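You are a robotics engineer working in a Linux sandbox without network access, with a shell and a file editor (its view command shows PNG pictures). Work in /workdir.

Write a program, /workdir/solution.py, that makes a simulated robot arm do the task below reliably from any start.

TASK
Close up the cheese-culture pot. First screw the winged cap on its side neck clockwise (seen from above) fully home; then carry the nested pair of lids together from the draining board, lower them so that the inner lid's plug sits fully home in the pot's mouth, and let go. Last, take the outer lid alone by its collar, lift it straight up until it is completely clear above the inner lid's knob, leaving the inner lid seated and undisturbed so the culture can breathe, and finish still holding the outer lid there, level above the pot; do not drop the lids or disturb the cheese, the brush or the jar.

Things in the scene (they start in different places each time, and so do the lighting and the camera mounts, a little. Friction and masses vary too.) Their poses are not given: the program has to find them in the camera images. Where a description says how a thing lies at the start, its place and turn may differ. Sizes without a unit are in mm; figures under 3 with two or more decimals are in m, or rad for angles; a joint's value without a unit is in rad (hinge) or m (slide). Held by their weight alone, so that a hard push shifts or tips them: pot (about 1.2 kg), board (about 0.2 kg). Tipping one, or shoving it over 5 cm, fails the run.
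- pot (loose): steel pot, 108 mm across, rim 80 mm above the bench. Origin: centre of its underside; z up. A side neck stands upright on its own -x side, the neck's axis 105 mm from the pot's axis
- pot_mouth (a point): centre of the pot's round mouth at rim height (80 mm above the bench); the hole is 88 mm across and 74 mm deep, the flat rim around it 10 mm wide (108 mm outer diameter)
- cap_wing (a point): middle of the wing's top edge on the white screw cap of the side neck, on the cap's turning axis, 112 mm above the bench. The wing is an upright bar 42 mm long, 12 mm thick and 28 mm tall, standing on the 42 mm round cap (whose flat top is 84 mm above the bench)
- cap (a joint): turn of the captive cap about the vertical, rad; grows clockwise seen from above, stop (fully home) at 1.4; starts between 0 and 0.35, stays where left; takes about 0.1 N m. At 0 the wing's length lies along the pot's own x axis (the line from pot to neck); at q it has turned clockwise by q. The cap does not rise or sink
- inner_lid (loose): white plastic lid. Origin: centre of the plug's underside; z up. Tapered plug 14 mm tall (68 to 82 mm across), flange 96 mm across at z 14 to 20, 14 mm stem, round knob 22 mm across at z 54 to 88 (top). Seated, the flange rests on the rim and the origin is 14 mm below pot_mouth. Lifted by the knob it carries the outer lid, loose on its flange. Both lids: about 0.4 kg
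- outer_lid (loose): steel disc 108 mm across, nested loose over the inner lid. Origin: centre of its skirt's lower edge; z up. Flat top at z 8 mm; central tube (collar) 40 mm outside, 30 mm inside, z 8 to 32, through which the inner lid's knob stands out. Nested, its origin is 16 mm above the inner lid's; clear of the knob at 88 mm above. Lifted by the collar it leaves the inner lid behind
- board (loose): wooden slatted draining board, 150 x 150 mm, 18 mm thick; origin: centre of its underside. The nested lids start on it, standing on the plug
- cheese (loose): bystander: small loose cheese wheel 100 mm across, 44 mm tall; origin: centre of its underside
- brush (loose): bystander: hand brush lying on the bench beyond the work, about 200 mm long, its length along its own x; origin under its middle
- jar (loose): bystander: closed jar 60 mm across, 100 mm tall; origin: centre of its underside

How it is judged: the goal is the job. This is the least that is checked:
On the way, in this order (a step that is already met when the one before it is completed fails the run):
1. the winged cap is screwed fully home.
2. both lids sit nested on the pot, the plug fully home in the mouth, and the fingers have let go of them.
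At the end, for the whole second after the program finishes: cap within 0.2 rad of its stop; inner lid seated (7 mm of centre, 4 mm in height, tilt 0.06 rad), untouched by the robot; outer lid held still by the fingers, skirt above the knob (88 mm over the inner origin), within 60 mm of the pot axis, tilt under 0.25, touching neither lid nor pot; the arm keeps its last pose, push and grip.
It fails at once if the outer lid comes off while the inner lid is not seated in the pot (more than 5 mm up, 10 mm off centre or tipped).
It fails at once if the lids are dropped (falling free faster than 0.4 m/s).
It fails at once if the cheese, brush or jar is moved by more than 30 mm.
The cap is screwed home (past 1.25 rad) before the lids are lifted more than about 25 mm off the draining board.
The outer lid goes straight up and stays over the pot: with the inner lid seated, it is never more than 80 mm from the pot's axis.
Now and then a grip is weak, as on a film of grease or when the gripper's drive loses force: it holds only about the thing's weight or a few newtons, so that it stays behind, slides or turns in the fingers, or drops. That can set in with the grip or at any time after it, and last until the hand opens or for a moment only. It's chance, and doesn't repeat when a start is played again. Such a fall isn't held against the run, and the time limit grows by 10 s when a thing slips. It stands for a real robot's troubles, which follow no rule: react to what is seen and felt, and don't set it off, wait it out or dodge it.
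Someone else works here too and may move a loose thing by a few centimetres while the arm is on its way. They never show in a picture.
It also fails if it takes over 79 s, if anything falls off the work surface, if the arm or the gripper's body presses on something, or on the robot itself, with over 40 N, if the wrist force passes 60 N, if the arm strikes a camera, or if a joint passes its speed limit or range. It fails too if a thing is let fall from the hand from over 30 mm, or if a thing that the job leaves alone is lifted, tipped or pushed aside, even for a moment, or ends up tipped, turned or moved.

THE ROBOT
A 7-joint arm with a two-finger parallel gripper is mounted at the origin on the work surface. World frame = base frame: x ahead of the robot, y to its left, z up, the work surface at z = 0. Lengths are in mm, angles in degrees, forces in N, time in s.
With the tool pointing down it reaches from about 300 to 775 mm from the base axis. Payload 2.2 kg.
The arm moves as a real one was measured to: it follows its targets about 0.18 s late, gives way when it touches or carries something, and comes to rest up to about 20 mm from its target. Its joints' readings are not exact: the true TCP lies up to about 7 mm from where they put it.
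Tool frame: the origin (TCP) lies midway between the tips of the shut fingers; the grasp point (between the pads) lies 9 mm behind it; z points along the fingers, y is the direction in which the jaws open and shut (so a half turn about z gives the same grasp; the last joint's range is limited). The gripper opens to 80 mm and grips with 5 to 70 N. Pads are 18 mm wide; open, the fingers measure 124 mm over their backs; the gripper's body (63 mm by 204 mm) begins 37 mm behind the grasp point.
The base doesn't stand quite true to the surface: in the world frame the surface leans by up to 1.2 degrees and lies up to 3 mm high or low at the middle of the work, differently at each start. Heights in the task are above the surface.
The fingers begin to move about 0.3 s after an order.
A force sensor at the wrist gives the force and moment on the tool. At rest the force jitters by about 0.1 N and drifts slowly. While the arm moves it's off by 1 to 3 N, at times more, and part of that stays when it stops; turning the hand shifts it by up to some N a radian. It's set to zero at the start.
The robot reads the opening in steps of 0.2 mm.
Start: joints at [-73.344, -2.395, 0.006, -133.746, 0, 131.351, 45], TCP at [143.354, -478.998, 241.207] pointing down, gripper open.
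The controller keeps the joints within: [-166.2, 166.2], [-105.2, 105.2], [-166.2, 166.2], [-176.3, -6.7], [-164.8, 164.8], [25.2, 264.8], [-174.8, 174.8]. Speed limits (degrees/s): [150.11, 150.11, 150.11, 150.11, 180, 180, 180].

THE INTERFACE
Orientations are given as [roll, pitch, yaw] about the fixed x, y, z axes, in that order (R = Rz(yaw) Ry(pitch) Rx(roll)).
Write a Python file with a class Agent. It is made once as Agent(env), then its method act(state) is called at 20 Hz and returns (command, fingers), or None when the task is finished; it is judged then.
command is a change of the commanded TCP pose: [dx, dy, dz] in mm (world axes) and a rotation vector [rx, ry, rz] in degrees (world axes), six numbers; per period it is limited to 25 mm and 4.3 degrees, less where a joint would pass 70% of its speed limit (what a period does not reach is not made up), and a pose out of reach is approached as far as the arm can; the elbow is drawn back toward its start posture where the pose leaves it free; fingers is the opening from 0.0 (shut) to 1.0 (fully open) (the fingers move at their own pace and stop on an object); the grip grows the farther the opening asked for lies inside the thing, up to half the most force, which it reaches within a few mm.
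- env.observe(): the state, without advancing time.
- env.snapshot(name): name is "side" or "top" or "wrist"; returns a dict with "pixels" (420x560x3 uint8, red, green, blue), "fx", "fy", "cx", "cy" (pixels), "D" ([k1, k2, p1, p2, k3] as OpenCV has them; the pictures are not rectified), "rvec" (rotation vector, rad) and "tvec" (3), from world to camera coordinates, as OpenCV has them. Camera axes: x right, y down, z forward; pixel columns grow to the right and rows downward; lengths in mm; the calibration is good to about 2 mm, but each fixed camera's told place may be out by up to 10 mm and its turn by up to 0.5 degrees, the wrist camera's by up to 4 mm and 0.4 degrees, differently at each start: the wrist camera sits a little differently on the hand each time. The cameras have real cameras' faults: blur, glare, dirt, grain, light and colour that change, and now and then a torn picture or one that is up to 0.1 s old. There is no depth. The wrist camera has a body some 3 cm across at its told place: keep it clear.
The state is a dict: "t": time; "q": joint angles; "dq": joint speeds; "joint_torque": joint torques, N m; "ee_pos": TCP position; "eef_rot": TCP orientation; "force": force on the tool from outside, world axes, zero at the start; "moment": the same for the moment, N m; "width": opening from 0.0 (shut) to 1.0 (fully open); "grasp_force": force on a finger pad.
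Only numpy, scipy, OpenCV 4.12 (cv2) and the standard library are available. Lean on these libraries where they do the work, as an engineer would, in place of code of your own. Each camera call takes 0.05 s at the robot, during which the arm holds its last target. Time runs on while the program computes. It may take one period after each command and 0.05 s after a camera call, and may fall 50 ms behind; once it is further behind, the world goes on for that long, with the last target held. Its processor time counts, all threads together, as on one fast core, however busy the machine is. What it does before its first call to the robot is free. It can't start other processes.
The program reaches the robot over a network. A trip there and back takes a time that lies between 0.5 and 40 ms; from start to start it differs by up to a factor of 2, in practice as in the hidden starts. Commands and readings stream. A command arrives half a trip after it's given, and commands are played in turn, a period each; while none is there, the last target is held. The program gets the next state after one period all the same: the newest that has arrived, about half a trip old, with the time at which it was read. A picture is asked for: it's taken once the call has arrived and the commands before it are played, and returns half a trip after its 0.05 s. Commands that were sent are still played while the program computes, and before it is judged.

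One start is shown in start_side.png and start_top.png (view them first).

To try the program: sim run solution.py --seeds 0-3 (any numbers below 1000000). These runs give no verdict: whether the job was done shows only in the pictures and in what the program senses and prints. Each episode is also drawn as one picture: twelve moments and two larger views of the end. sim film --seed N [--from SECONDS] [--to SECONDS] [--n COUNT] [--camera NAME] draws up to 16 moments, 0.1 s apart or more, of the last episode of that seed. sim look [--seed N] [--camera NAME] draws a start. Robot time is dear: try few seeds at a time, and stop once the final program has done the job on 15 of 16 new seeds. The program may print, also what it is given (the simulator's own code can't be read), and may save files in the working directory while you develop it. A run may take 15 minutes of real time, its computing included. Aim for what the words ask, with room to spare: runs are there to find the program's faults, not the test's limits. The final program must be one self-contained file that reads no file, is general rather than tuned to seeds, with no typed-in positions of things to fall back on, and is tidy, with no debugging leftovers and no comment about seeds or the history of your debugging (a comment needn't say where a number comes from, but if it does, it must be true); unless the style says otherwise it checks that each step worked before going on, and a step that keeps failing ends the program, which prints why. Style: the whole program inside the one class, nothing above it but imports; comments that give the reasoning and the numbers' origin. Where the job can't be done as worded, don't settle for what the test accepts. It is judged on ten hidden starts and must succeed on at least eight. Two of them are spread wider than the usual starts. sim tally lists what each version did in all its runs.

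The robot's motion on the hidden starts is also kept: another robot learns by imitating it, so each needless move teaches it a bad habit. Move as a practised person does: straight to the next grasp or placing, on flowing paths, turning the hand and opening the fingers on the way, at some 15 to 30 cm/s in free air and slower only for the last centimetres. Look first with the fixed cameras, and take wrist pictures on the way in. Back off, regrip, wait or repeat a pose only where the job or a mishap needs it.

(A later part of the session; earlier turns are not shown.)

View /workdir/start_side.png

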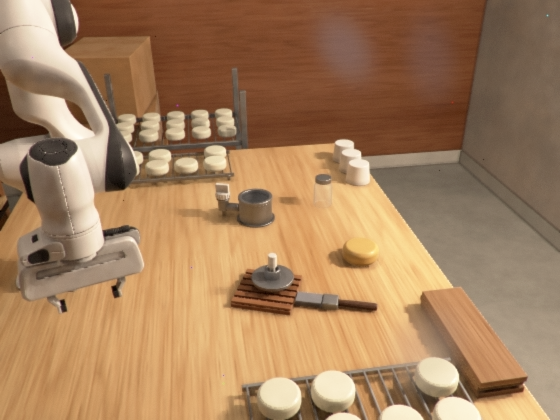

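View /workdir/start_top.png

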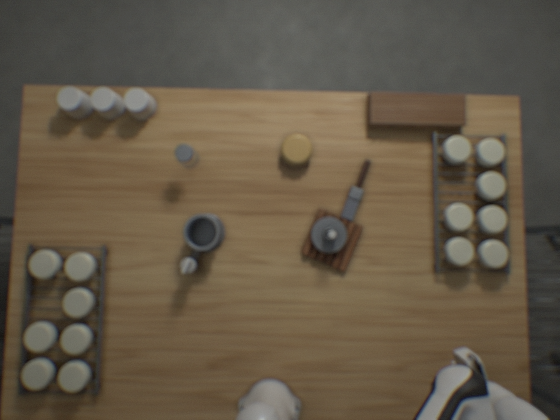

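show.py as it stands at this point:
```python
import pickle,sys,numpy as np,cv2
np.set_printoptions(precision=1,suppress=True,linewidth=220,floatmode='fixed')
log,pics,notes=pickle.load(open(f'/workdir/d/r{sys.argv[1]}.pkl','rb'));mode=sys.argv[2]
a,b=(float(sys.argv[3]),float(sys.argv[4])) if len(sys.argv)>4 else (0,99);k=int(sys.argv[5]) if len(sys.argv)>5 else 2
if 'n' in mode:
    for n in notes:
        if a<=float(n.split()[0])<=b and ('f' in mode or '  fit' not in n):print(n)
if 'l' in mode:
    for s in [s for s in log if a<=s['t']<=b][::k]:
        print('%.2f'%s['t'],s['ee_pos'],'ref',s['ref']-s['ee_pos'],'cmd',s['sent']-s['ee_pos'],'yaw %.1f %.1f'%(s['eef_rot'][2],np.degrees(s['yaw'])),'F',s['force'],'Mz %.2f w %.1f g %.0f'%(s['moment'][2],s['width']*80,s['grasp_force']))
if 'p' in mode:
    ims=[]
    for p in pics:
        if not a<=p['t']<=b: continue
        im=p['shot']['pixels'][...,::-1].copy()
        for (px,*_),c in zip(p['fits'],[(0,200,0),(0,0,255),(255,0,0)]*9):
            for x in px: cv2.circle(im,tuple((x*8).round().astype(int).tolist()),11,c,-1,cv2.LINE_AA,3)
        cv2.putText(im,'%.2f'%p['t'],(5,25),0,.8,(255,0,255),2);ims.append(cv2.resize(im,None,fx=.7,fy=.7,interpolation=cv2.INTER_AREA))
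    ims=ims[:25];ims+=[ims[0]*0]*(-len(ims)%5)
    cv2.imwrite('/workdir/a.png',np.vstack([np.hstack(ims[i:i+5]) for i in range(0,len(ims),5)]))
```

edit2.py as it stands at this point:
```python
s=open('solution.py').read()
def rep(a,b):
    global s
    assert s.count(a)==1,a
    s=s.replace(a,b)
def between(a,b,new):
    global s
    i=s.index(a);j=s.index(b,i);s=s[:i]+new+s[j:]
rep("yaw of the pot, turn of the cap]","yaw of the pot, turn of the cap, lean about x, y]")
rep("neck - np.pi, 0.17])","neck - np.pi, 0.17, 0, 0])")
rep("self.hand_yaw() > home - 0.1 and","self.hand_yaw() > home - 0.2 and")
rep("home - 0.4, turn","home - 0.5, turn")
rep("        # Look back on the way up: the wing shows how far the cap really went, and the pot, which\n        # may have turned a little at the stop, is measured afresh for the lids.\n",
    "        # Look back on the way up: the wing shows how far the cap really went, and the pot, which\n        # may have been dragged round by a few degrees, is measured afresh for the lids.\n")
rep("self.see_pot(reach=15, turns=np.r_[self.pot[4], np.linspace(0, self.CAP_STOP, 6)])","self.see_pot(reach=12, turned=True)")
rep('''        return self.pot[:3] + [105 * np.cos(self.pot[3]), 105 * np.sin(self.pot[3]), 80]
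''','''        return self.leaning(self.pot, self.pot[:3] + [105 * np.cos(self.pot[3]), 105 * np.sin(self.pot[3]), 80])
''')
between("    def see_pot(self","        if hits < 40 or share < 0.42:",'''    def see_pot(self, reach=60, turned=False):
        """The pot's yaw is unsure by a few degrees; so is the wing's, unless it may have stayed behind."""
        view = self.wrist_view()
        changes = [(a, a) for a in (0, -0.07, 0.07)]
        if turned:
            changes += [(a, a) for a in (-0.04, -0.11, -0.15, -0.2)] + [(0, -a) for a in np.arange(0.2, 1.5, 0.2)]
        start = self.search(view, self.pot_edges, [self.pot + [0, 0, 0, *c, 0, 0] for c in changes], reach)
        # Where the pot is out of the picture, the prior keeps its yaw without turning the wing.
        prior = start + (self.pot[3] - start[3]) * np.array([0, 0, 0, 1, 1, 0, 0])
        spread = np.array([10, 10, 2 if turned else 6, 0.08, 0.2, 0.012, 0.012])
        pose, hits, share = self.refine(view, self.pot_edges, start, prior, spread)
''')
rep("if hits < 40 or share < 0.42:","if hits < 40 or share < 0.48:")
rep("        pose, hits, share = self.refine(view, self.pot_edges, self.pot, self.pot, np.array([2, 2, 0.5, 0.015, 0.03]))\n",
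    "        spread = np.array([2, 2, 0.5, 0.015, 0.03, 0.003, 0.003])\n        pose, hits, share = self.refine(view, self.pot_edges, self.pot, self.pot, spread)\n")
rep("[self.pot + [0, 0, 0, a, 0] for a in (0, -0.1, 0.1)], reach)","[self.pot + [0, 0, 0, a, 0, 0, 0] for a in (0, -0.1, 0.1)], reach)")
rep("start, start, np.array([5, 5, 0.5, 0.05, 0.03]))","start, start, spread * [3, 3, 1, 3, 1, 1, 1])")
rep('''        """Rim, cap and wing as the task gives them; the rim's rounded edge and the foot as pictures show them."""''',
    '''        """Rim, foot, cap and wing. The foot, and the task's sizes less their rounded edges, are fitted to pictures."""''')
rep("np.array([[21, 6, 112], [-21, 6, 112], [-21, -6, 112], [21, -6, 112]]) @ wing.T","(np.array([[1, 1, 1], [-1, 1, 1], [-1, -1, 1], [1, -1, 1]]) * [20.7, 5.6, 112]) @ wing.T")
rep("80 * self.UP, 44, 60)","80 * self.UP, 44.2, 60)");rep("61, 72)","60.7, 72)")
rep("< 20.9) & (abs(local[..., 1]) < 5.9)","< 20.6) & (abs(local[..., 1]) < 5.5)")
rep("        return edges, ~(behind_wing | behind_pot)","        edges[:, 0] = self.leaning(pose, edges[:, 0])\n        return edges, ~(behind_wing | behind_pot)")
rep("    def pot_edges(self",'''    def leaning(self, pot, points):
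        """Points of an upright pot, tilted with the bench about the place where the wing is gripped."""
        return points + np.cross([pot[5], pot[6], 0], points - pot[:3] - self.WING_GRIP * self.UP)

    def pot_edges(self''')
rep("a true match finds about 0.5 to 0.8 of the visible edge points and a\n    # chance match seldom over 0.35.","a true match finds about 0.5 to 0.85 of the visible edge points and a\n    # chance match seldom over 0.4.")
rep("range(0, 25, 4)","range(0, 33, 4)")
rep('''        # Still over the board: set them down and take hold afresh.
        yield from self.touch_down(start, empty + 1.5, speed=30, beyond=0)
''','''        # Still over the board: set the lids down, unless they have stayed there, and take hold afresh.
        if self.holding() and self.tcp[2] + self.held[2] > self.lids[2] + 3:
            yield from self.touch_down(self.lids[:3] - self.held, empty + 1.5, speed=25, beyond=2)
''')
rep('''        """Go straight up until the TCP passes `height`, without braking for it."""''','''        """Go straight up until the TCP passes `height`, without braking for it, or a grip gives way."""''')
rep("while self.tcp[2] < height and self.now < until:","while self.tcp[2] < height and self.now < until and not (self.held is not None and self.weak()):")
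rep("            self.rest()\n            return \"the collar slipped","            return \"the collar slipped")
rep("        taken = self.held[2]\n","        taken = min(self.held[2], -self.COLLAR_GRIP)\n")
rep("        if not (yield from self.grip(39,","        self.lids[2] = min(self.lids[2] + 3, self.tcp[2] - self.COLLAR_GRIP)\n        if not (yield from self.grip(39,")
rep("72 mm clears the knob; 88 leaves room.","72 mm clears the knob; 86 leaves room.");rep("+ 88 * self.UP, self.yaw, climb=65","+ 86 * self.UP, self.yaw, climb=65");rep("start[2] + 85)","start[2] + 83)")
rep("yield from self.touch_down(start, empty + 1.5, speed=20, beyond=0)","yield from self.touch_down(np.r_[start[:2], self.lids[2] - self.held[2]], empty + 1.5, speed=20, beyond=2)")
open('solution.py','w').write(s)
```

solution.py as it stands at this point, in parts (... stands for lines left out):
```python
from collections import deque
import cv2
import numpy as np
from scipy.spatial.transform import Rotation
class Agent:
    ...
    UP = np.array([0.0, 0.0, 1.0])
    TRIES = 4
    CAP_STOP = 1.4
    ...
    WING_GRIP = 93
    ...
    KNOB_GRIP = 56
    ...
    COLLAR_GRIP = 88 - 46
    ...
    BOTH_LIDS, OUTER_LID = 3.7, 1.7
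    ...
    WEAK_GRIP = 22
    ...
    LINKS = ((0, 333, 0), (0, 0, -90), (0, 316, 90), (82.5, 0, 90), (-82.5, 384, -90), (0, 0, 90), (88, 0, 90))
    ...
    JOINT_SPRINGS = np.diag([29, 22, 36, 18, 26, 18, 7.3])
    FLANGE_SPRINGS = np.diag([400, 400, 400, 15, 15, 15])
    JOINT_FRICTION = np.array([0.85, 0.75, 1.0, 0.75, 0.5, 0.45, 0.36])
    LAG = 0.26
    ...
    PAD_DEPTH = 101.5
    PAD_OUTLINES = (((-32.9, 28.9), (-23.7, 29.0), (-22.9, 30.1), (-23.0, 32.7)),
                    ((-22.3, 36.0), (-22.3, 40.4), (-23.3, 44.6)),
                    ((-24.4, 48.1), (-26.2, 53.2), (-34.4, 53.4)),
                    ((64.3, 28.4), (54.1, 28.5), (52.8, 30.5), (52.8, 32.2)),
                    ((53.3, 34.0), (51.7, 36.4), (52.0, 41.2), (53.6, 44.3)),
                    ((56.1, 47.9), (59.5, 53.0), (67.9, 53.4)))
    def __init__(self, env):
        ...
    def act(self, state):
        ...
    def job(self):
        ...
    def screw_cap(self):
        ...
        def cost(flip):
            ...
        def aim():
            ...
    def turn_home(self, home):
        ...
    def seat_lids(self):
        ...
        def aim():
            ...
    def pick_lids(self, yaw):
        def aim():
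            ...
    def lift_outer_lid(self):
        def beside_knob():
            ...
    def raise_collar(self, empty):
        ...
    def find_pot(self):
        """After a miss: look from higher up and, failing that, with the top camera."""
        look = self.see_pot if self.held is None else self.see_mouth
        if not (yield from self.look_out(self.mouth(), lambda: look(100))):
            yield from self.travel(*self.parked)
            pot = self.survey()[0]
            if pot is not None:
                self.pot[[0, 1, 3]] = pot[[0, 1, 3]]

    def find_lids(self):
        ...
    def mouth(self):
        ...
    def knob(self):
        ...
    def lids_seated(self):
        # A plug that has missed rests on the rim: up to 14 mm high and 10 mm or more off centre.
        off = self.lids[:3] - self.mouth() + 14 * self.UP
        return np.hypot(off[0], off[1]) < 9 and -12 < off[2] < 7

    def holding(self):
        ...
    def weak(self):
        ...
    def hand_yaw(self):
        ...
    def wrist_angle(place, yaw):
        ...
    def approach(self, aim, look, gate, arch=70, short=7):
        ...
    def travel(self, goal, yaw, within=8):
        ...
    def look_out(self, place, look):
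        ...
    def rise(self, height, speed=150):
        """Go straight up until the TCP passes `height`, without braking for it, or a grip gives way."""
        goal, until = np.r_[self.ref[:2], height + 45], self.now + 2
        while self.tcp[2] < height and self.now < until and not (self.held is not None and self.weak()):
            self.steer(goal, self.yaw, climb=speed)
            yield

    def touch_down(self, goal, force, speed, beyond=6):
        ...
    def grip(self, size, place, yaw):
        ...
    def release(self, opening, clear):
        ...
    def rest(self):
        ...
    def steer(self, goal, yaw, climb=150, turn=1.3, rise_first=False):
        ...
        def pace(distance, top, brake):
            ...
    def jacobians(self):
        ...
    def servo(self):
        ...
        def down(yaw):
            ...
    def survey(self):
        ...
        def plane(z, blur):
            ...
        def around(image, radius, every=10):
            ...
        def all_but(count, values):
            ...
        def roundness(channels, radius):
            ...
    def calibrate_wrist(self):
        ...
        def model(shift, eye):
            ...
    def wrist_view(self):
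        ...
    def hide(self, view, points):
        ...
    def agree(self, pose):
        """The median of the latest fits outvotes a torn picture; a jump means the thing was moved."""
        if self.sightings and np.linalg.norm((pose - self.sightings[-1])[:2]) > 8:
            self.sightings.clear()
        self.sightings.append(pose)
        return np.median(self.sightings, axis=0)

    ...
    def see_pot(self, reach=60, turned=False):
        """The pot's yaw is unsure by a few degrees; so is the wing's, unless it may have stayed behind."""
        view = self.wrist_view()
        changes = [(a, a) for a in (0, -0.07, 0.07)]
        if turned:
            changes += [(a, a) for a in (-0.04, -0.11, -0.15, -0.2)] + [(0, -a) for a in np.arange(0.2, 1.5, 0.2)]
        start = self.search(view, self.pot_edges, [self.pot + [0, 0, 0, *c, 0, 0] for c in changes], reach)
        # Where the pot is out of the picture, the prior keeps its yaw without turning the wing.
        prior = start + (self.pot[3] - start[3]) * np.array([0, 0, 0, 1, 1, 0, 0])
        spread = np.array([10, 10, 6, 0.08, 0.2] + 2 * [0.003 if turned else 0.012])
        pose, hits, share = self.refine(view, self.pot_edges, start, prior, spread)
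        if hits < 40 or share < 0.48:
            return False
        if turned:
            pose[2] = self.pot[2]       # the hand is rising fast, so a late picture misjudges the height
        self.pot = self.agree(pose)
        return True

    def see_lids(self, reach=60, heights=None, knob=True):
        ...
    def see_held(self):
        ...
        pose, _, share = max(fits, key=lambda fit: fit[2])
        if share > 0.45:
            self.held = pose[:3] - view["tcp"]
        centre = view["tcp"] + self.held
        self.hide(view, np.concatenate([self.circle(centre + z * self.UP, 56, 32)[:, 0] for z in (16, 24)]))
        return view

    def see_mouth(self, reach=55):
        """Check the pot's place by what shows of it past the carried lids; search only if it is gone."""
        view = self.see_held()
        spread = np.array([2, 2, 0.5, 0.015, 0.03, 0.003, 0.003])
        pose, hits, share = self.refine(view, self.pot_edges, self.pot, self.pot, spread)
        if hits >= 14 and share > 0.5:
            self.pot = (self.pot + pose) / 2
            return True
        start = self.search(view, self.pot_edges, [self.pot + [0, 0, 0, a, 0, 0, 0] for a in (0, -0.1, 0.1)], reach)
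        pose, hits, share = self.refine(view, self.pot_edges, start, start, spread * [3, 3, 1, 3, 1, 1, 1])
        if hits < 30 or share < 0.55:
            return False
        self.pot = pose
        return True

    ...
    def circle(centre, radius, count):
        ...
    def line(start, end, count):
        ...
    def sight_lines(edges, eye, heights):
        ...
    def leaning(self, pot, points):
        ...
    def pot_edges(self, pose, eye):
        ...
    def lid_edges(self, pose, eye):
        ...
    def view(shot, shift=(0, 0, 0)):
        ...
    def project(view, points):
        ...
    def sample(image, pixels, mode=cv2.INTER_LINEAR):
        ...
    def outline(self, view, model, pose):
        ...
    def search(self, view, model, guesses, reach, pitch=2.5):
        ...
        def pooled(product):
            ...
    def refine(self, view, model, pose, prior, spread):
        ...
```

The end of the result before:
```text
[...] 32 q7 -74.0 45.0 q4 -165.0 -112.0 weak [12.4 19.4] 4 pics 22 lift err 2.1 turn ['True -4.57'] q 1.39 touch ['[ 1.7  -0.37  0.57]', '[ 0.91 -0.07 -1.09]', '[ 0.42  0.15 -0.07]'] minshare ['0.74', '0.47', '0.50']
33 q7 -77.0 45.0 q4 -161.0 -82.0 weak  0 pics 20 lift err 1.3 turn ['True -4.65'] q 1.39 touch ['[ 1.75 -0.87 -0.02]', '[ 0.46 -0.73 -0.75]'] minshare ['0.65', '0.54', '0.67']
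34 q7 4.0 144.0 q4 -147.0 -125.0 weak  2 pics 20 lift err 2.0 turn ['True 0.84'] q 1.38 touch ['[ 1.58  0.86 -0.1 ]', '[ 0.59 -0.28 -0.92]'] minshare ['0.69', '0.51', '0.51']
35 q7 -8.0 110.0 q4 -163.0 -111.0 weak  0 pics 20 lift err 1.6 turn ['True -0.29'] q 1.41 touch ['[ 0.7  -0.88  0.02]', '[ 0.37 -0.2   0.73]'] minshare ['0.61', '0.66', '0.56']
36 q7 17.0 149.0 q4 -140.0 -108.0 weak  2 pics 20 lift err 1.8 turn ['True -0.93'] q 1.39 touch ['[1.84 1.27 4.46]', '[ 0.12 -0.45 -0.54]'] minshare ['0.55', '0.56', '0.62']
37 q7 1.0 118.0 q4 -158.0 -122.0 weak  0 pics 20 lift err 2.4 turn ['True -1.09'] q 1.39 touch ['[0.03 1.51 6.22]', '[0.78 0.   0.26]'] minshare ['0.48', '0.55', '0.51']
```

```bash
cd /workdir; python3 show.py 37 n 0 16; python3 show.py 36 n 0 16 | grep -e pot -e mouth -e touch -e held; python3 show.py 37 l 12.8 14.2 2; python3 show.py 32 l 19 22.5 3; sim film --seed 32 --from 18.8 --to 25 --n 12 --camera side; python3 - <<'E'
import pickle,numpy as np,cv2
im=np.full((900,1500,3),255,np.uint8)
for r,k in enumerate((30,33,35)):
    log=pickle.load(open(f'/workdir/d/r{k}.pkl','rb'))[0];t=np.array([s['t'] for s in log]);P=np.array([s['ee_pos'] for s in log])
    v=np.linalg.norm(np.gradient(P,t,axis=0),axis=1)
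    for y,c in((v,(200,0,0)),(P[:,2],(0,0,200)),(np.array([s['width']*80 for s in log]),(0,150,0))): cv2.polylines(im,[np.c_[t*65,r*300+295-y*.95].astype(np.int32)],False,c,1,cv2.LINE_AA)
cv2.imwrite('/workdir/b.png',im)
E
```

View /workdir/b.png

```text
0.00 calibrate_wrist [-1.05 -0.27  2.62] 105 0.88
0.00 approach
2.62 see_pot [464.93  29.34   0.35   0.33   0.07  -0.01  -0.  ] 51 0.78
2.93 see_pot [465.74  32.33  -6.63   0.25   0.11  -0.01   0.  ] 47 0.48
3.20 see_pot [463.54  31.39  -5.49   0.26   0.02  -0.01  -0.01] 80 0.68
3.47 see_pot [463.58  30.3    1.74   0.27   0.02  -0.01  -0.  ] 93 0.81
3.88 approach_end None
3.88 grip
4.58 grip_end True [ 1.02 -1.09  0.18] 11.73
4.58 turn_home
6.63 turn_home_end True -1.09
7.63 see_pot [463.66  35.01   5.71   0.22   1.39  -0.01  -0.01] 108 0.62
7.63 approach
8.55 see_lids [ 543.34 -133.7    22.1     0.14    1.18] 66 0.79
8.86 see_lids [ 543.23 -133.42   23.94   -0.51    2.25] 99 0.79
9.17 see_lids [ 542.53 -132.62   22.85   -0.42    2.29] 116 0.82
9.47 see_lids [ 542.09 -131.41   18.85   -0.06    2.2 ] 94 0.69
9.84 approach_end None
9.84 grip
10.54 grip_end True [-0.44  0.97  0.57] 21.19
10.99 see_held [ -0.49  -1.52 -57.36  -0.46   2.3 ] 34 0.47
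10.99 see_held [ -0.44  -0.7  -55.4   -0.37   2.32] 35 0.51
10.99 approach
12.01 see_held [ -0.03  -0.87 -55.87  -0.87   2.7 ] 51 0.73
12.01 see_mouth [465.33  34.82  -5.5    0.21   1.39  -0.01  -0.01] 24 0.56
12.28 see_held [ -1.08  -0.22 -56.78  -0.52   2.71] 52 0.75
12.28 see_mouth [465.72  35.39  -5.47   0.22   1.39  -0.01  -0.01] 20 0.87
12.54 see_held [ -0.85  -0.17 -56.71  -0.75   2.69] 49 0.71
12.54 see_mouth [464.63  34.56  -5.4    0.21   1.4   -0.01  -0.01] 28 0.42
12.54 see_mouth [459.81  34.44  -5.38   0.18   1.37  -0.01  -0.01] 44 0.63
12.85 see_held [ -1.22  -0.2  -56.65  -0.25   2.55] 47 0.68
12.85 see_mouth [459.46  34.64  -5.39   0.18   1.37  -0.01  -0.01] 33 0.53
13.16 approach_end None
13.16 touch_down
13.61 touch_down_end True [0.03 1.51 6.22]
13.61 see_held [ -0.87  -0.04 -57.07  -0.86   2.7 ] 52 0.75
14.32 see_lids [563.4   55.32  67.46  -0.42   2.25] 54 0.55
14.32 touch_down
15.57 touch_down_end True [0.78 0.   0.26]
15.57 grip
1.77 see_pot [ 463.93 -256.41    6.43   -0.09    0.05   -0.      0.  ] 40 0.62
2.04 see_pot [ 465.79 -256.43    2.42   -0.14    0.12   -0.      0.02] 47 0.55
2.35 see_pot [ 463.18 -255.17    1.56   -0.15    0.04   -0.01   -0.  ] 82 0.67
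2.62 see_pot [ 462.47 -255.8     7.11   -0.14    0.01   -0.01    0.  ] 85 0.74
6.73 see_pot [ 463.54 -254.96   12.21   -0.17    1.39   -0.      0.  ] 130 0.73
10.81 see_held [ -0.1    1.86 -54.54  -0.46   0.71] 48 0.72
12.68 see_held [ -0.23   1.71 -54.32  -0.8    1.41] 48 0.72
12.68 see_mouth [ 463.61 -255.68    2.48   -0.16    1.39   -0.      0.  ] 32 0.48
12.68 see_mouth [ 474.46 -259.63    2.32   -0.12    1.38   -0.      0.  ] 35 0.47
12.94 see_held [ -0.18   1.77 -54.37  -0.78   1.4 ] 57 0.85
12.94 see_mouth [ 463.12 -255.89    2.49   -0.18    1.38   -0.      0.  ] 39 0.46
12.94 see_mouth [ 463.45 -254.48    2.45   -0.2     1.39   -0.      0.  ] 42 0.50
13.25 see_held [ -0.16   1.67 -54.37  -0.81   1.45] 56 0.84
13.25 see_mouth [ 463.51 -256.38    2.48   -0.16    1.38   -0.01   -0.  ] 50 0.54
13.52 see_held [ -0.36   1.61 -54.29  -0.6    1.45] 53 0.79
13.52 see_mouth [ 463.19 -255.78    2.5    -0.17    1.38   -0.01   -0.  ] 40 0.69
13.68 touch_down
14.03 touch_down_end True [1.84 1.27 4.46]
14.03 see_held [ -0.31   2.71 -54.61  -0.67   0.68] 47 0.70
14.75 touch_down
15.87 touch_down_end True [ 0.12 -0.45 -0.54]
12.80 [566.2  54.7 167.0] ref [-1.9 -0.9 -6.6] cmd [ 4.3 -1.8  1.8] yaw -66.2 -66.3 F [-0.9  0.1 -4.8] Mz -0.00 w 21.2 g 35
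12.96 [567.1  54.7 160.0] ref [ -2.9  -1.0 -11.7] cmd [ 1.6 -2.6 -2.1] yaw -66.2 -66.3 F [-0.1 -0.0 -4.5] Mz -0.00 w 21.2 g 35
13.06 [567.1  54.5 158.6] ref [ -2.8  -0.8 -19.3] cmd [ 1.1 -2.7 -9.6] yaw -66.2 -66.3 F [ 0.2 -0.3 -3.7] Mz -0.00 w 21.2 g 35
13.16 [566.5  53.9 155.5] ref [ -2.3  -0.3 -22.7] cmd [  1.5  -2.2 -14.6] yaw -66.2 -66.3 F [ 0.1 -0.0 -3.2] Mz 0.00 w 21.2 g 35
13.26 [565.1  53.0 148.1] ref [ -0.9   0.6 -19.7] cmd [  3.3  -1.0 -12.8] yaw -66.3 -66.3 F [ 0.6 -0.2 -3.6] Mz 0.00 w 21.2 g 35
13.36 [563.8  52.2 138.6] ref [  0.4   1.4 -13.9] cmd [ 5.1  0.2 -6.9] yaw -66.3 -66.3 F [ 0.6 -0.9 -4.2] Mz 0.00 w 21.2 g 35
13.46 [563.7  52.4 130.3] ref [ 0.5  1.2 -8.5] cmd [ 5.4  0.2 -0.4] yaw -66.3 -66.3 F [ 1.0  2.2 -2.7] Mz -0.00 w 21.2 g 35
13.56 [564.3  54.3 125.5] ref [-0.0 -0.7 -6.2] cmd [ 4.9 -2.7  2.4] yaw -66.2 -66.3 F [ 1.0  1.8 -3.1] Mz -0.00 w 21.2 g 35
13.72 [564.5  55.0 124.1] ref [-0.3  0.1 -0.0] cmd [ 2.6 -1.7  2.0] yaw -66.2 -66.2 F [ 0.2  1.7 -1.4] Mz -0.01 w 21.2 g 35
13.82 [564.5  55.0 124.0] ref [-0.2  0.1 -0.0] cmd [ 2.6 -1.8  2.3] yaw -66.2 -66.2 F [ 0.0  0.6 -0.6] Mz -0.02 w 21.2 g 35
13.92 [564.5  55.0 124.0] ref [-0.2  0.1 -0.0] cmd [ 2.6 -1.8  2.6] yaw -66.2 -66.2 F [-0.3  0.7  0.0] Mz -0.02 w 21.2 g 35
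14.02 [564.5  55.0 124.0] ref [-0.2  0.1  0.0] cmd [ 2.5 -1.7  2.9] yaw -66.2 -66.2 F [-0.4  0.2 -0.0] Mz -0.01 w 22.8 g 0
14.12 [564.5  54.3 124.0] ref [-0.2  0.9  0.1] cmd [ 2.7 -0.5  3.1] yaw -66.2 -66.2 F [-0.2 -0.2 -0.2] Mz -0.00 w 31.1 g 0
19.01 [543.8 280.0 112.5] ref [-0.9 -0.1  0.5] cmd [-2.8 -0.7  4.7] yaw 80.7 80.7 F [0.4 1.0 2.5] Mz 0.01 w 42.4 g 0
19.23 [543.8 280.0 112.6] ref [-0.2  0.1 12.7] cmd [-3.1 -0.7 22.9] yaw 80.8 80.7 F [0.8 0.8 0.8] Mz -0.01 w 38.1 g 35
19.38 [543.8 279.9 116.0] ref [-0.3  0.2 19.0] cmd [-3.6 -0.6 30.1] yaw 80.7 80.7 F [ 0.3  0.9 -0.4] Mz 0.01 w 38.5 g 5
19.52 [543.5 279.9 127.5] ref [-0.1  0.3 12.8] cmd [-3.6 -0.7 20.1] yaw 80.6 80.7 F [0.5 0.7 0.0] Mz 0.00 w 31.7 g 0
19.68 [543.1 279.6 139.3] ref [ 0.3  0.5 -0.4] cmd [-0.3  0.9  3.1] yaw 80.6 80.7 F [0.0 0.6 0.7] Mz -0.00 w 31.1 g 0
19.82 [543.2 279.8 141.2] ref [ 0.2  0.3 -2.8] cmd [ 1.6  1.4 -0.7] yaw 80.6 80.7 F [-0.3  0.5  0.2] Mz -0.00 w 32.7 g 0
19.98 [542.8 279.9 140.0] ref [ 0.7  0.3 -1.7] cmd [ 3.6  2.0 -0.4] yaw 80.7 80.7 F [0.5 0.8 0.2] Mz 0.01 w 45.9 g 0
20.19 [542.1 279.6 137.8] ref [ 0.8  0.4 -8.9] cmd [ 4.2  2.0 -7.6] yaw 80.7 80.7 F [0.3 1.0 0.1] Mz 0.01 w 61.5 g 0
20.34 [542.4 279.6 135.3] ref [  0.4   0.4 -11.3] cmd [  3.7   1.9 -10.8] yaw 80.7 80.7 F [0.4 0.7 1.0] Mz 0.01 w 61.9 g 0
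20.49 [542.9 279.7 128.6] ref [-0.1  0.2 -8.1] cmd [ 2.4  1.4 -8.0] yaw 80.7 80.7 F [0.7 0.7 0.1] Mz 0.01 w 61.9 g 0
20.64 [542.9 279.8 121.7] ref [-0.0  0.2 -3.7] cmd [ 1.8  1.2 -2.5] yaw 80.7 80.7 F [ 0.7  1.4 -0.2] Mz 0.01 w 61.9 g 0
20.79 [542.8 279.8 118.0] ref [-0.0  0.1 -1.9] cmd [ 1.5  1.0 -0.1] yaw 80.7 80.7 F [-0.0  0.6 -0.3] Mz 0.01 w 61.9 g 0
20.94 [543.0 280.0 117.2] ref [-0.2 -0.0 -2.8] cmd [ 1.2  0.8 -1.5] yaw 80.8 80.7 F [0.0 0.7 0.0] Mz 0.00 w 61.9 g 0
21.09 [543.2 280.0 116.7] ref [-0.4 -0.1 -3.9] cmd [ 0.8  0.8 -3.3] yaw 80.8 80.7 F [0.5 1.1 0.3] Mz 0.01 w 61.9 g 0
21.24 [543.3 280.0 114.9] ref [-0.5 -0.1 -3.8] cmd [ 0.6  0.8 -3.3] yaw 80.8 80.7 F [0.1 1.0 0.4] Mz 0.01 w 61.9 g 0
21.39 [543.2 280.1 112.5] ref [-0.1 -0.0  0.1] cmd [0.7 0.8 1.6] yaw 80.8 80.8 F [-1.3 -0.1  5.4] Mz 0.02 w 61.9 g 0
21.54 [543.5 280.2 112.6] ref [-0.6 -0.2  0.2] cmd [-0.6  0.3  2.3] yaw 80.8 80.8 F [0.3 0.5 1.0] Mz 0.01 w 61.9 g 0
21.69 [543.5 280.2 112.5] ref [-0.7 -0.3  0.3] cmd [-1.2  0.2  2.8] yaw 80.8 80.8 F [0.3 0.5 1.0] Mz 0.01 w 61.9 g 0
21.84 [543.5 280.2 112.6] ref [-0.7 -0.2  0.3] cmd [-1.8  0.1  3.4] yaw 80.8 80.8 F [0.4 0.5 1.3] Mz 0.01 w 52.0 g 0
21.99 [543.5 280.3 112.6] ref [-0.6 -0.3  1.8] cmd [-3.0 -0.5 10.7] yaw 80.8 80.8 F [0.9 1.1 0.9] Mz -0.01 w 38.3 g 35
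22.20 [543.5 280.3 112.7] ref [-0.2 -0.0 15.2] cmd [-3.8 -0.7 25.1] yaw 80.8 80.8 F [ 0.6  0.7 -1.8] Mz 0.00 w 38.1 g 35
22.35 [543.0 280.1 116.9] ref [ 0.1  0.3 20.8] cmd [-3.4 -0.3 32.7] yaw 80.8 80.8 F [ 0.9  0.9 -2.4] Mz 0.00 w 38.1 g 35
22.50 [542.9 279.9 128.1] ref [ 0.1  0.6 19.3] cmd [-2.9  0.5 31.4] yaw 80.7 80.8 F [ 0.6  1.5 -2.1] Mz 0.01 w 38.1 g 35
picture: /workdir/pics/part_0_32.png
```

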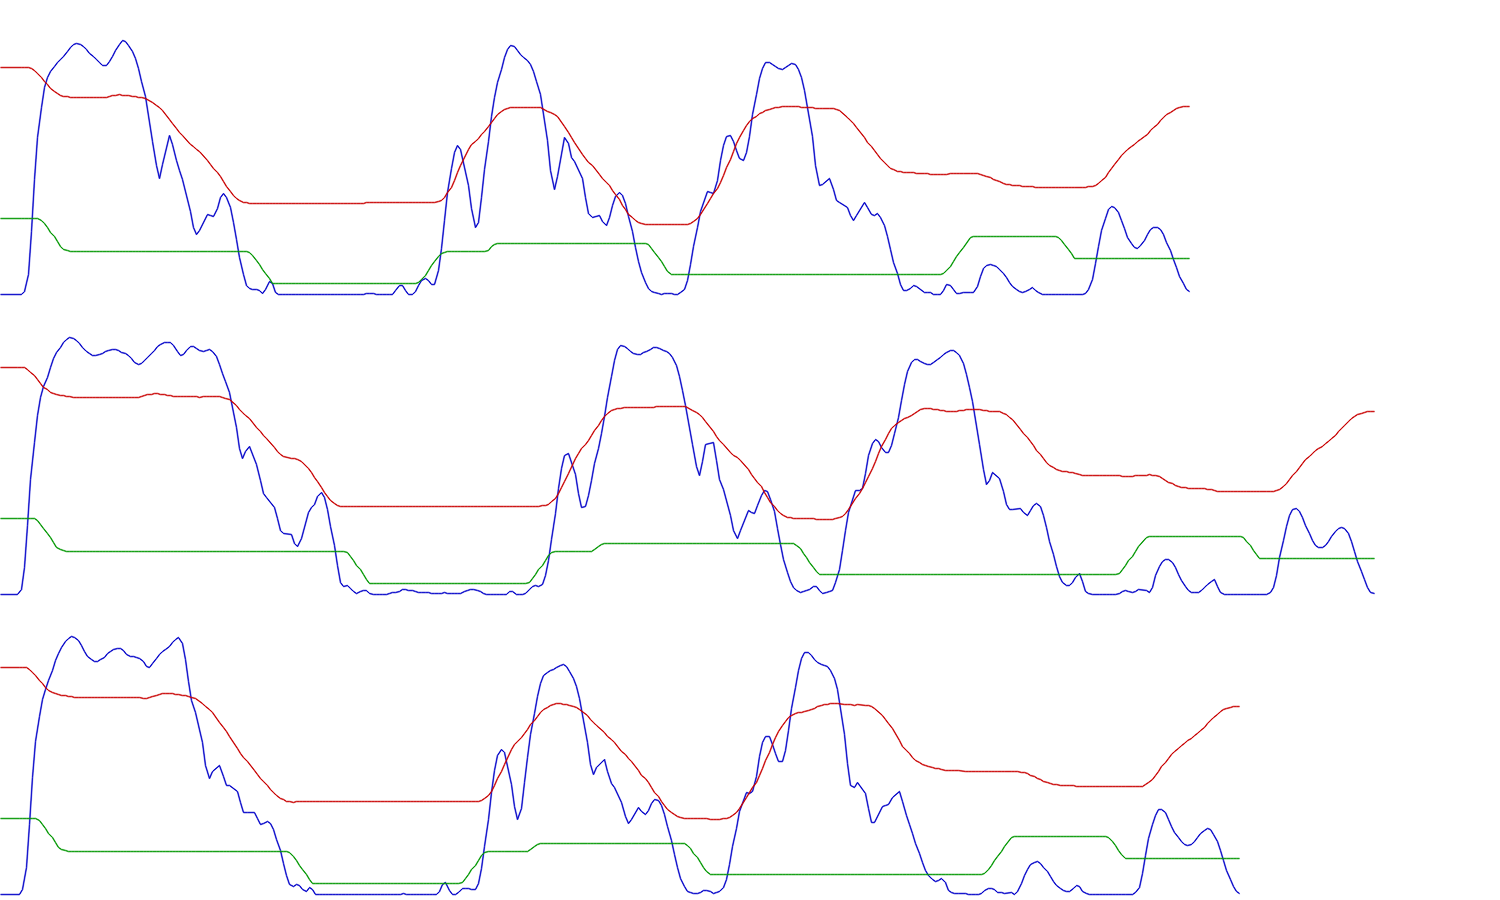

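```bash
cd /workdir; sim film --seed 33 --from 0 --to 10.5 --n 2 --camera top; cat > edit5.py <<'E'
exec(open('edit2.py').read().split('rep("yaw of the pot')[0])
rep("            pose[2] = self.pot[2]       # the hand is rising fast, so a late picture misjudges the height\n",
    "            # The hand is rising fast, so a late picture puts the pot too high: it counts for a third.\n            pose[2] = (2 * self.pot[2] + pose[2]) / 3\n")
rep("        return np.median(self.sightings, axis=0)\n","""        pose = np.median(self.sightings, axis=0)
        # The hand is sinking, so a late picture puts things too low, never too high.
        pose[2] = (pose[2] + max(seen[2] for seen in self.sightings)) / 2
        return pose
""")
rep("-12 < off[2] < 7","-12 < off[2] < 8")
rep("def see_mouth(self, reach=55):","def see_mouth(self, reach=55, loose_z=0.5):")
rep("np.array([2, 2, 0.5, 0.015,","np.array([2, 2, loose_z, 0.015,")
rep('''        look = self.see_pot if self.held is None else self.see_mouth
        if not (yield from self.look_out(self.mouth(), lambda: look(100))):''','''
        def look():
            return self.see_pot(100) if self.held is None else self.see_mouth(100, loose_z=5)

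        if not (yield from self.look_out(self.mouth(), look)):''')
rep("height + 45]","height + 75]")
open('solution.py','w').write(s)
E
python3 edit5.py; ls -t pics | head -2
```

View /workdir/pics/part_0_32.png

```text
picture: /workdir/pics/part_1_33.png
part_1_33.png
part_0_32.png
```

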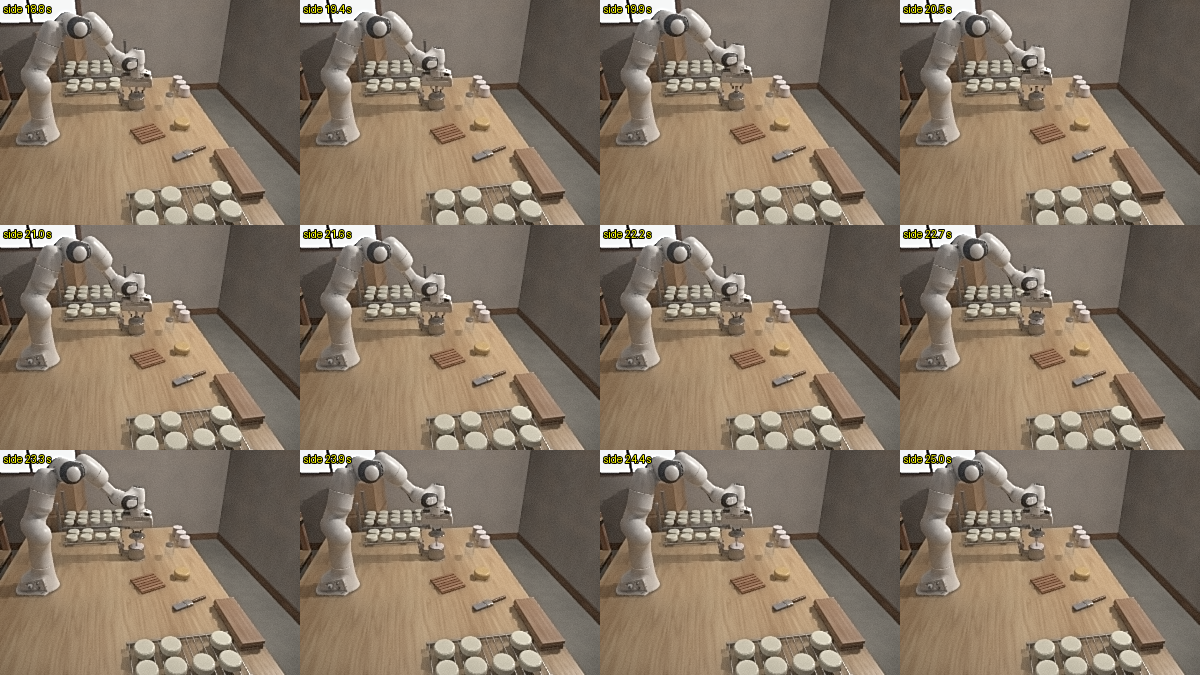

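```bash
cd /workdir; f=$(sim film --seed 32 --from 0 --to 11.5 --n 2 --camera top | awk '{print $2}'); python3 -c "
import cv2;im=cv2.imread('$f');print(im.shape);cv2.imwrite('a.png',cv2.resize(im,None,fx=1600/im.shape[1],fy=1600/im.shape[1],interpolation=cv2.INTER_CUBIC))"; sed -n 1,330p solution.py; awk 'length>120' solution.py
```

View /workdir/a.png

```text
(450, 1200, 3)
from collections import deque

import cv2
import numpy as np
from scipy.spatial.transform import Rotation


class Agent:
    """Screws the cap home, seats the nested lids on the pot, then lifts the outer lid off again.

    The top camera finds the things roughly. On the way in, edge models built from the task's
    sizes are fitted to wrist pictures, which places them to a millimetre or two relative to the
    hand. The hand points straight down throughout. The job is a generator that moves a reference
    pose and yields once a period; servo() makes the soft, sticky arm follow that reference.

    Units are mm, rad, N and s unless stated. The poses that are tracked:
      pot  = [x, y, z of the bench under the cap's axis, yaw of the pot, turn of the cap, lean about x, y]
      lids = [x, y of the outer lid, z of the inner lid's origin, x, y of the knob off that axis]
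      held = lids[:3] less the TCP while a lid is in the hand, else None
    """

    UP = np.array([0.0, 0.0, 1.0])
    TRIES = 4
    CAP_STOP = 1.4
    # TCP heights. The wing spans 84 to 112 over the bench, so the 18 mm pads lie wholly on it.
    WING_GRIP = 93
    # Over the inner lid's origin. Low on the knob (54 to 88), which leaves the most knob to slide
    # on, yet 8 mm clear of the collar's top (16 + 32).
    KNOB_GRIP = 56
    # The palm is 37 + 9 mm behind the TCP, so it meets the knob's top when the fingertips are
    # 6 mm down the collar. That is the deepest grip on the collar from above.
    COLLAR_GRIP = 88 - 46
    # Weights as the wrist sensor reads them; they only offset the arm's sag.
    BOTH_LIDS, OUTER_LID = 3.7, 1.7
    # A sound grip reads 35 N on a pad (half of the most force).
    WEAK_GRIP = 22

    # Franka arm, modified Denavit-Hartenberg rows: a, d, twist (degrees).
    LINKS = ((0, 333, 0), (0, 0, -90), (0, 316, 90), (82.5, 0, 90), (-82.5, 384, -90), (0, 0, 90), (88, 0, 90))
    # The arm behaves as springs at the joints (N m/rad) and at the flange (N/m, N m/rad) that pull
    # against dry joint friction (N m). A model with these values matches logged free moves to
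    # about 1.5 mm; it trails a steady move by LAG seconds, network and damping included.
    JOINT_SPRINGS = np.diag([29, 22, 36, 18, 26, 18, 7.3])
    FLANGE_SPRINGS = np.diag([400, 400, 400, 15, 15, 15])
    JOINT_FRICTION = np.array([0.85, 0.75, 1.0, 0.75, 0.5, 0.45, 0.36])
    LAG = 0.26

    # Outlines of the open pads in the wrist camera's frame, on a plane PAD_DEPTH ahead of it:
    # traced in a wrist picture and centred on the mean of 16 mountings of the camera.
    PAD_DEPTH = 101.5
    PAD_OUTLINES = (((-32.9, 28.9), (-23.7, 29.0), (-22.9, 30.1), (-23.0, 32.7)),
                    ((-22.3, 36.0), (-22.3, 40.4), (-23.3, 44.6)),
                    ((-24.4, 48.1), (-26.2, 53.2), (-34.4, 53.4)),
                    ((64.3, 28.4), (54.1, 28.5), (52.8, 30.5), (52.8, 32.2)),
                    ((53.3, 34.0), (51.7, 36.4), (52.0, 41.2), (53.6, 44.3)),
                    ((56.1, 47.9), (59.5, 53.0), (67.9, 53.4)))

    def __init__(self, env):
        self.env = env
        self.steps = self.job()
        self.state = None
        self.opening = 80
        self.size = 0                       # width of the thing last gripped
        self.held, self.load = None, 0.0
        self.weight = self.BOTH_LIDS        # of both lids, weighed when they are set down
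        self.sightings = deque(maxlen=3)    # latest wrist fits of the thing being approached
        self.lifts = deque(maxlen=7)        # latest upward forces on the tool
        self.trail = deque(maxlen=20)       # latest reference poses, with their times
        self.trim = np.zeros(6)
        self.slip = np.zeros(7)

    def act(self, state):
        # A period with a picture in it lasts longer; the reference keeps its speed through it.
        self.dt = 0.05 if self.state is None else float(np.clip(state["t"] - self.now, 0.02, 0.12))
        self.state, self.now = state, state["t"]
        self.tcp = np.array(state["ee_pos"], float)
        self.hand = Rotation.from_euler("xyz", state["eef_rot"], degrees=True)
        self.width = 80 * state["width"]
        self.lifts.append(state["force"][2])
        try:
            next(self.steps)
        except StopIteration:
            return None
        return self.servo(), self.opening / 80

    # ---------------------------------------------------------------- the job
    # Each step returns None once it has checked its result, or else says what went wrong and
    # leaves the hand ready for another try.

    def job(self):
        self.yaw = np.radians(self.state["eef_rot"][2])
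        self.rest()
        self.sent = self.tcp, self.hand
        self.parked = self.tcp, self.yaw
        self.calibrate_wrist()
        for _ in range(self.TRIES):
            self.pot, self.lids = self.survey()
            if self.pot is not None and self.lids is not None:
                break
        else:
            print("Stopped: the top camera does not show both the pot and the lids")
            return
        for step in (self.screw_cap, self.seat_lids, self.lift_outer_lid):
            for _ in range(self.TRIES):
                trouble = yield from step()
                if not trouble:
                    break
                print(f"{step.__name__} at {self.now:.1f} s: {trouble}")
            else:
                print(f"Stopped: {step.__name__} keeps failing ({trouble})")
                return
        print("Done: cap home, inner lid seated, outer lid held clear above it")

    def screw_cap(self):
        # Of the grasps half a turn apart, take the nearest that keeps the last joint
        # 12 degrees inside its range (174.8) over the whole turn.
        wing, home = self.pot[3] - self.pot[4], self.pot[3] - self.CAP_STOP

        def cost(flip):
            wrist = max(abs(self.wrist_angle(self.pot, yaw + flip)) for yaw in (wing, home))
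            return abs(wing + flip - self.yaw) + 1000 * max(0, wrist - np.radians(163))

        flip = min(np.pi * np.arange(-2, 4), key=cost)

        def aim():
            return self.pot[:3] + self.WING_GRIP * self.UP, self.pot[3] - self.pot[4] + flip

        self.opening = 46
        trouble = yield from self.approach(aim, self.see_pot, gate=45)
        if trouble:
            yield from self.find_pot()
            return trouble
        felt = False
        if (yield from self.grip(12, *aim())):
            felt = yield from self.turn_home(self.pot[3] - self.CAP_STOP + flip)
            self.pot[4] = self.pot[3] + flip - self.hand_yaw()
        yield from self.release(46, clear=15)
        # Look back on the way up: the wing shows how far the cap really went, and the pot, which
        # may have been dragged round by a few degrees, is measured afresh for the lids.
        # The picture gives the turn to within about 0.08 rad, so a felt stop counts as well.
        least = self.CAP_STOP - (0.11 if felt else 0.06)
        for height in (126, 138, 150):
            yield from self.rise(self.pot[2] + height)
            self.sightings.clear()
            if self.see_pot(reach=12, turned=True) and self.pot[4] > least:
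                return None
        if felt and self.pot[4] > least:
            return None
        return f"the cap is neither seen nor felt to be home (about {self.pot[4]:.2f} rad)"

    def turn_home(self, home):
        """Turn clockwise to the cap's stop, expected at hand yaw `home`. True if the stop is felt."""
        place, moments, until = self.ref, deque(maxlen=10), self.now + 4
        felt = False
        while not felt and self.holding() and self.hand_yaw() > home - 0.2 and self.now < until:
            self.steer(place, home - 0.5, turn=np.clip(4 * (self.yaw - home), 0.22, 1.1))
            yield
            moments.append(self.state["moment"][2])
            # The cap runs at about 0.1 N m. A rise of 0.07 near the expected angle stands well out
            # of the sensor's noise, and tells the stop before the pot is twisted far on the bench.
            felt = self.hand_yaw() < home + 0.15 and moments[-1] - np.median(moments) > 0.07
        self.rest()
        return felt and self.width < 13.5

    def seat_lids(self):
        # The knob is round, so keep the hand's yaw unless the last joint would near its limit.
        yaw = self.yaw
        for place in (self.lids, self.mouth()):
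            wrist = self.wrist_angle(place, yaw)
            yaw += wrist - np.clip(wrist, -2.7, 2.7)
        if self.held is None:
            if self.lids_seated():
                return None
            trouble = yield from self.pick_lids(yaw)
            if trouble:
                return trouble

        def aim():
            return self.mouth() - 14 * self.UP - self.held, yaw

        # The plug travels 40 + 30 over its seat, 24 mm above the wing, the tallest thing about.
        trouble = yield from self.approach(aim, self.see_mouth, gate=40, arch=30, short=20)
        if not trouble:
            hanging = np.median(self.lifts)
            landed = yield from self.touch_down(aim()[0], hanging + self.load + 0.3, speed=25, beyond=9)
            self.see_held()
            self.lids[:3] = self.tcp + self.held
            if landed and self.holding() and self.lids_seated():
                self.pot[2] += self.lids[2] + 14 - self.mouth()[2]
                yield from self.release(62, clear=46)
                self.weight = np.median(self.lifts) - hanging
                self.sightings.append(self.lids.copy())
                self.see_lids(reach=10, knob=False)
                return None if self.lids_seated() else "the lids did not stay seated"
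            trouble = "the plug did not go home"
        if self.holding():
            yield from self.find_pot()
            return trouble
        yield from self.find_lids()
        return "the lids slipped out of the fingers"

    def pick_lids(self, yaw):
        def aim():
            return self.knob() + self.KNOB_GRIP * self.UP, yaw

        self.opening = 54
        trouble = yield from self.approach(aim, self.see_lids, gate=54)
        empty = np.median(self.lifts)
        if not trouble and not (yield from self.grip(22, *aim())):
            trouble = "no firm grip on the knob"
        if trouble:
            yield from self.find_lids()
            return trouble
        start = self.tcp
        self.held, self.load = self.lids[:3] - start, self.BOTH_LIDS
        yield from self.rise(start[2] + 10, speed=90)
        self.see_held()
        if self.holding() and not self.weak() and self.held[2] > self.lids[2] - start[2] - 5:
            return None
        # Still over the board: set the lids down, unless they have stayed there, and take hold afresh.
        if self.holding() and self.tcp[2] + self.held[2] > self.lids[2] + 3:
            yield from self.touch_down(self.lids[:3] - self.held, empty + 1.5, speed=25, beyond=2)
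        yield from self.release(54, clear=40)
        return "the knob slides in the fingers"

    def lift_outer_lid(self):
        def beside_knob():
            return self.knob() + self.KNOB_GRIP * self.UP, self.yaw

        if not self.lids_seated():
            return (yield from self.seat_lids()) or "the lids had to be seated again"
        self.opening = 62
        off = beside_knob()[0] - self.tcp
        if np.hypot(off[0], off[1]) > 6 or abs(off[2]) > 18:
            trouble = yield from self.approach(beside_knob, self.see_lids, gate=54)
            if trouble:
                yield from self.find_lids()
                return trouble
        # With only 6 mm of collar to hold, the height is felt rather than seen: the palm brushes
        # the knob's top, straight along the lid's seating direction, and eases off again.
        goal = self.knob() + self.COLLAR_GRIP * self.UP
        empty = np.median(self.lifts)
        yield from self.touch_down(goal, empty + 1.5, speed=11)
        # The touch sets the lids' height, unless it came far too early to be the palm on the knob.
        self.lids[2] = min(self.lids[2] + 3, self.tcp[2] - self.COLLAR_GRIP)
        if not (yield from self.grip(39, np.r_[goal[:2], self.tcp[2] + 0.4], self.yaw)):
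            trouble = "no firm grip on the collar"
        else:
            trouble = yield from self.raise_collar(empty)
        if trouble:
            # Start the next try from beside the knob, clear of both lids.
            yield from self.release(62, clear=50)
            if self.tcp[2] < beside_knob()[0][2]:
                yield from self.travel(*beside_knob(), within=3)
            self.sightings.clear()
            self.see_lids(reach=15, knob=False)
        return trouble

    def raise_collar(self, empty):
        start = self.tcp
        self.held, self.load = self.lids[:3] - start, self.OUTER_LID
        self.see_held()
        taken = min(self.held[2], -self.COLLAR_GRIP)
        # The collar passes the knob with 4 mm to spare all round, so it follows the knob's own
        # line, which leans with the bench. 72 mm clears the knob; 86 leaves room.
        lean = np.r_[self.lids[3:], 0] / 64
        still = weak = 0.0
        while self.holding() and still < 0.25 and weak < 0.25:
            self.steer(start + lean * min(self.ref[2] - start[2], 64) + 86 * self.UP, self.yaw, climb=65)
            yield
            still += self.dt * (self.tcp[2] > start[2] + 83)
            weak = weak + self.dt if self.weak() else 0.0
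        if not self.holding():
            return "the collar slipped out of the fingers"
        self.see_held()
        if weak > 0 or self.held[2] < taken - 2:
            trouble = "the collar slides in the fingers"
        elif empty - np.median(self.lifts) > max(self.weight, self.BOTH_LIDS) - 0.6:
            trouble = "the inner lid has come along, by the weight"
        else:
            return None
        yield from self.touch_down(np.r_[start[:2], self.lids[2] - self.held[2]], empty + 1.5, speed=20, beyond=2)
        return trouble

    def find_pot(self):
        """After a miss: look from higher up and, failing that, with the top camera."""

        def look():
            return self.see_pot(100) if self.held is None else self.see_mouth(100, loose_z=5)

        if not (yield from self.look_out(self.mouth(), look)):
            yield from self.travel(*self.parked)
            pot = self.survey()[0]
            if pot is not None:
                self.pot[[0, 1, 3]] = pot[[0, 1, 3]]

    def find_lids(self):
        """As find_pot. Lids that slipped out may stand on the bench, on the board or on the pot."""
        if self.held is not None:
            self.lids[:2] = (self.tcp + self.held)[:2]
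        yield from self.release(62, clear=0 if self.weak() else min(self.width + 2, 60))
        heights = self.pot[2] + np.array([-6, 4, 14, 24, 66, 80])
        if not (yield from self.look_out(self.lids, lambda: self.see_lids(110, heights))):
            yield from self.travel(*self.parked)
            lids = self.survey()[1]
            if lids is not None:
                self.lids = lids

    def mouth(self):
        return self.leaning(self.pot, self.pot[:3] + [105 * np.cos(self.pot[3]), 105 * np.sin(self.pot[3]), 80])

    def knob(self):
        """The point on the knob's axis at the height of the inner lid's origin."""
        return self.lids[:3] + [self.lids[3], self.lids[4], 0]

    def lids_seated(self):
        # A plug that has missed rests on the rim: up to 14 mm high and 10 mm or more off centre.
        off = self.lids[:3] - self.mouth() + 14 * self.UP
        return np.hypot(off[0], off[1]) < 9 and -12 < off[2] < 8

    def holding(self):
        return abs(self.width - self.size) < 5

    def weak(self):
        return self.state["grasp_force"] < self.WEAK_GRIP

    def hand_yaw(self):
        """The measured yaw, on the same winding as the reference."""
        return self.yaw + (np.radians(self.state["eef_rot"][2]) - self.yaw + np.pi) % (2 * np.pi) - np.pi
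```

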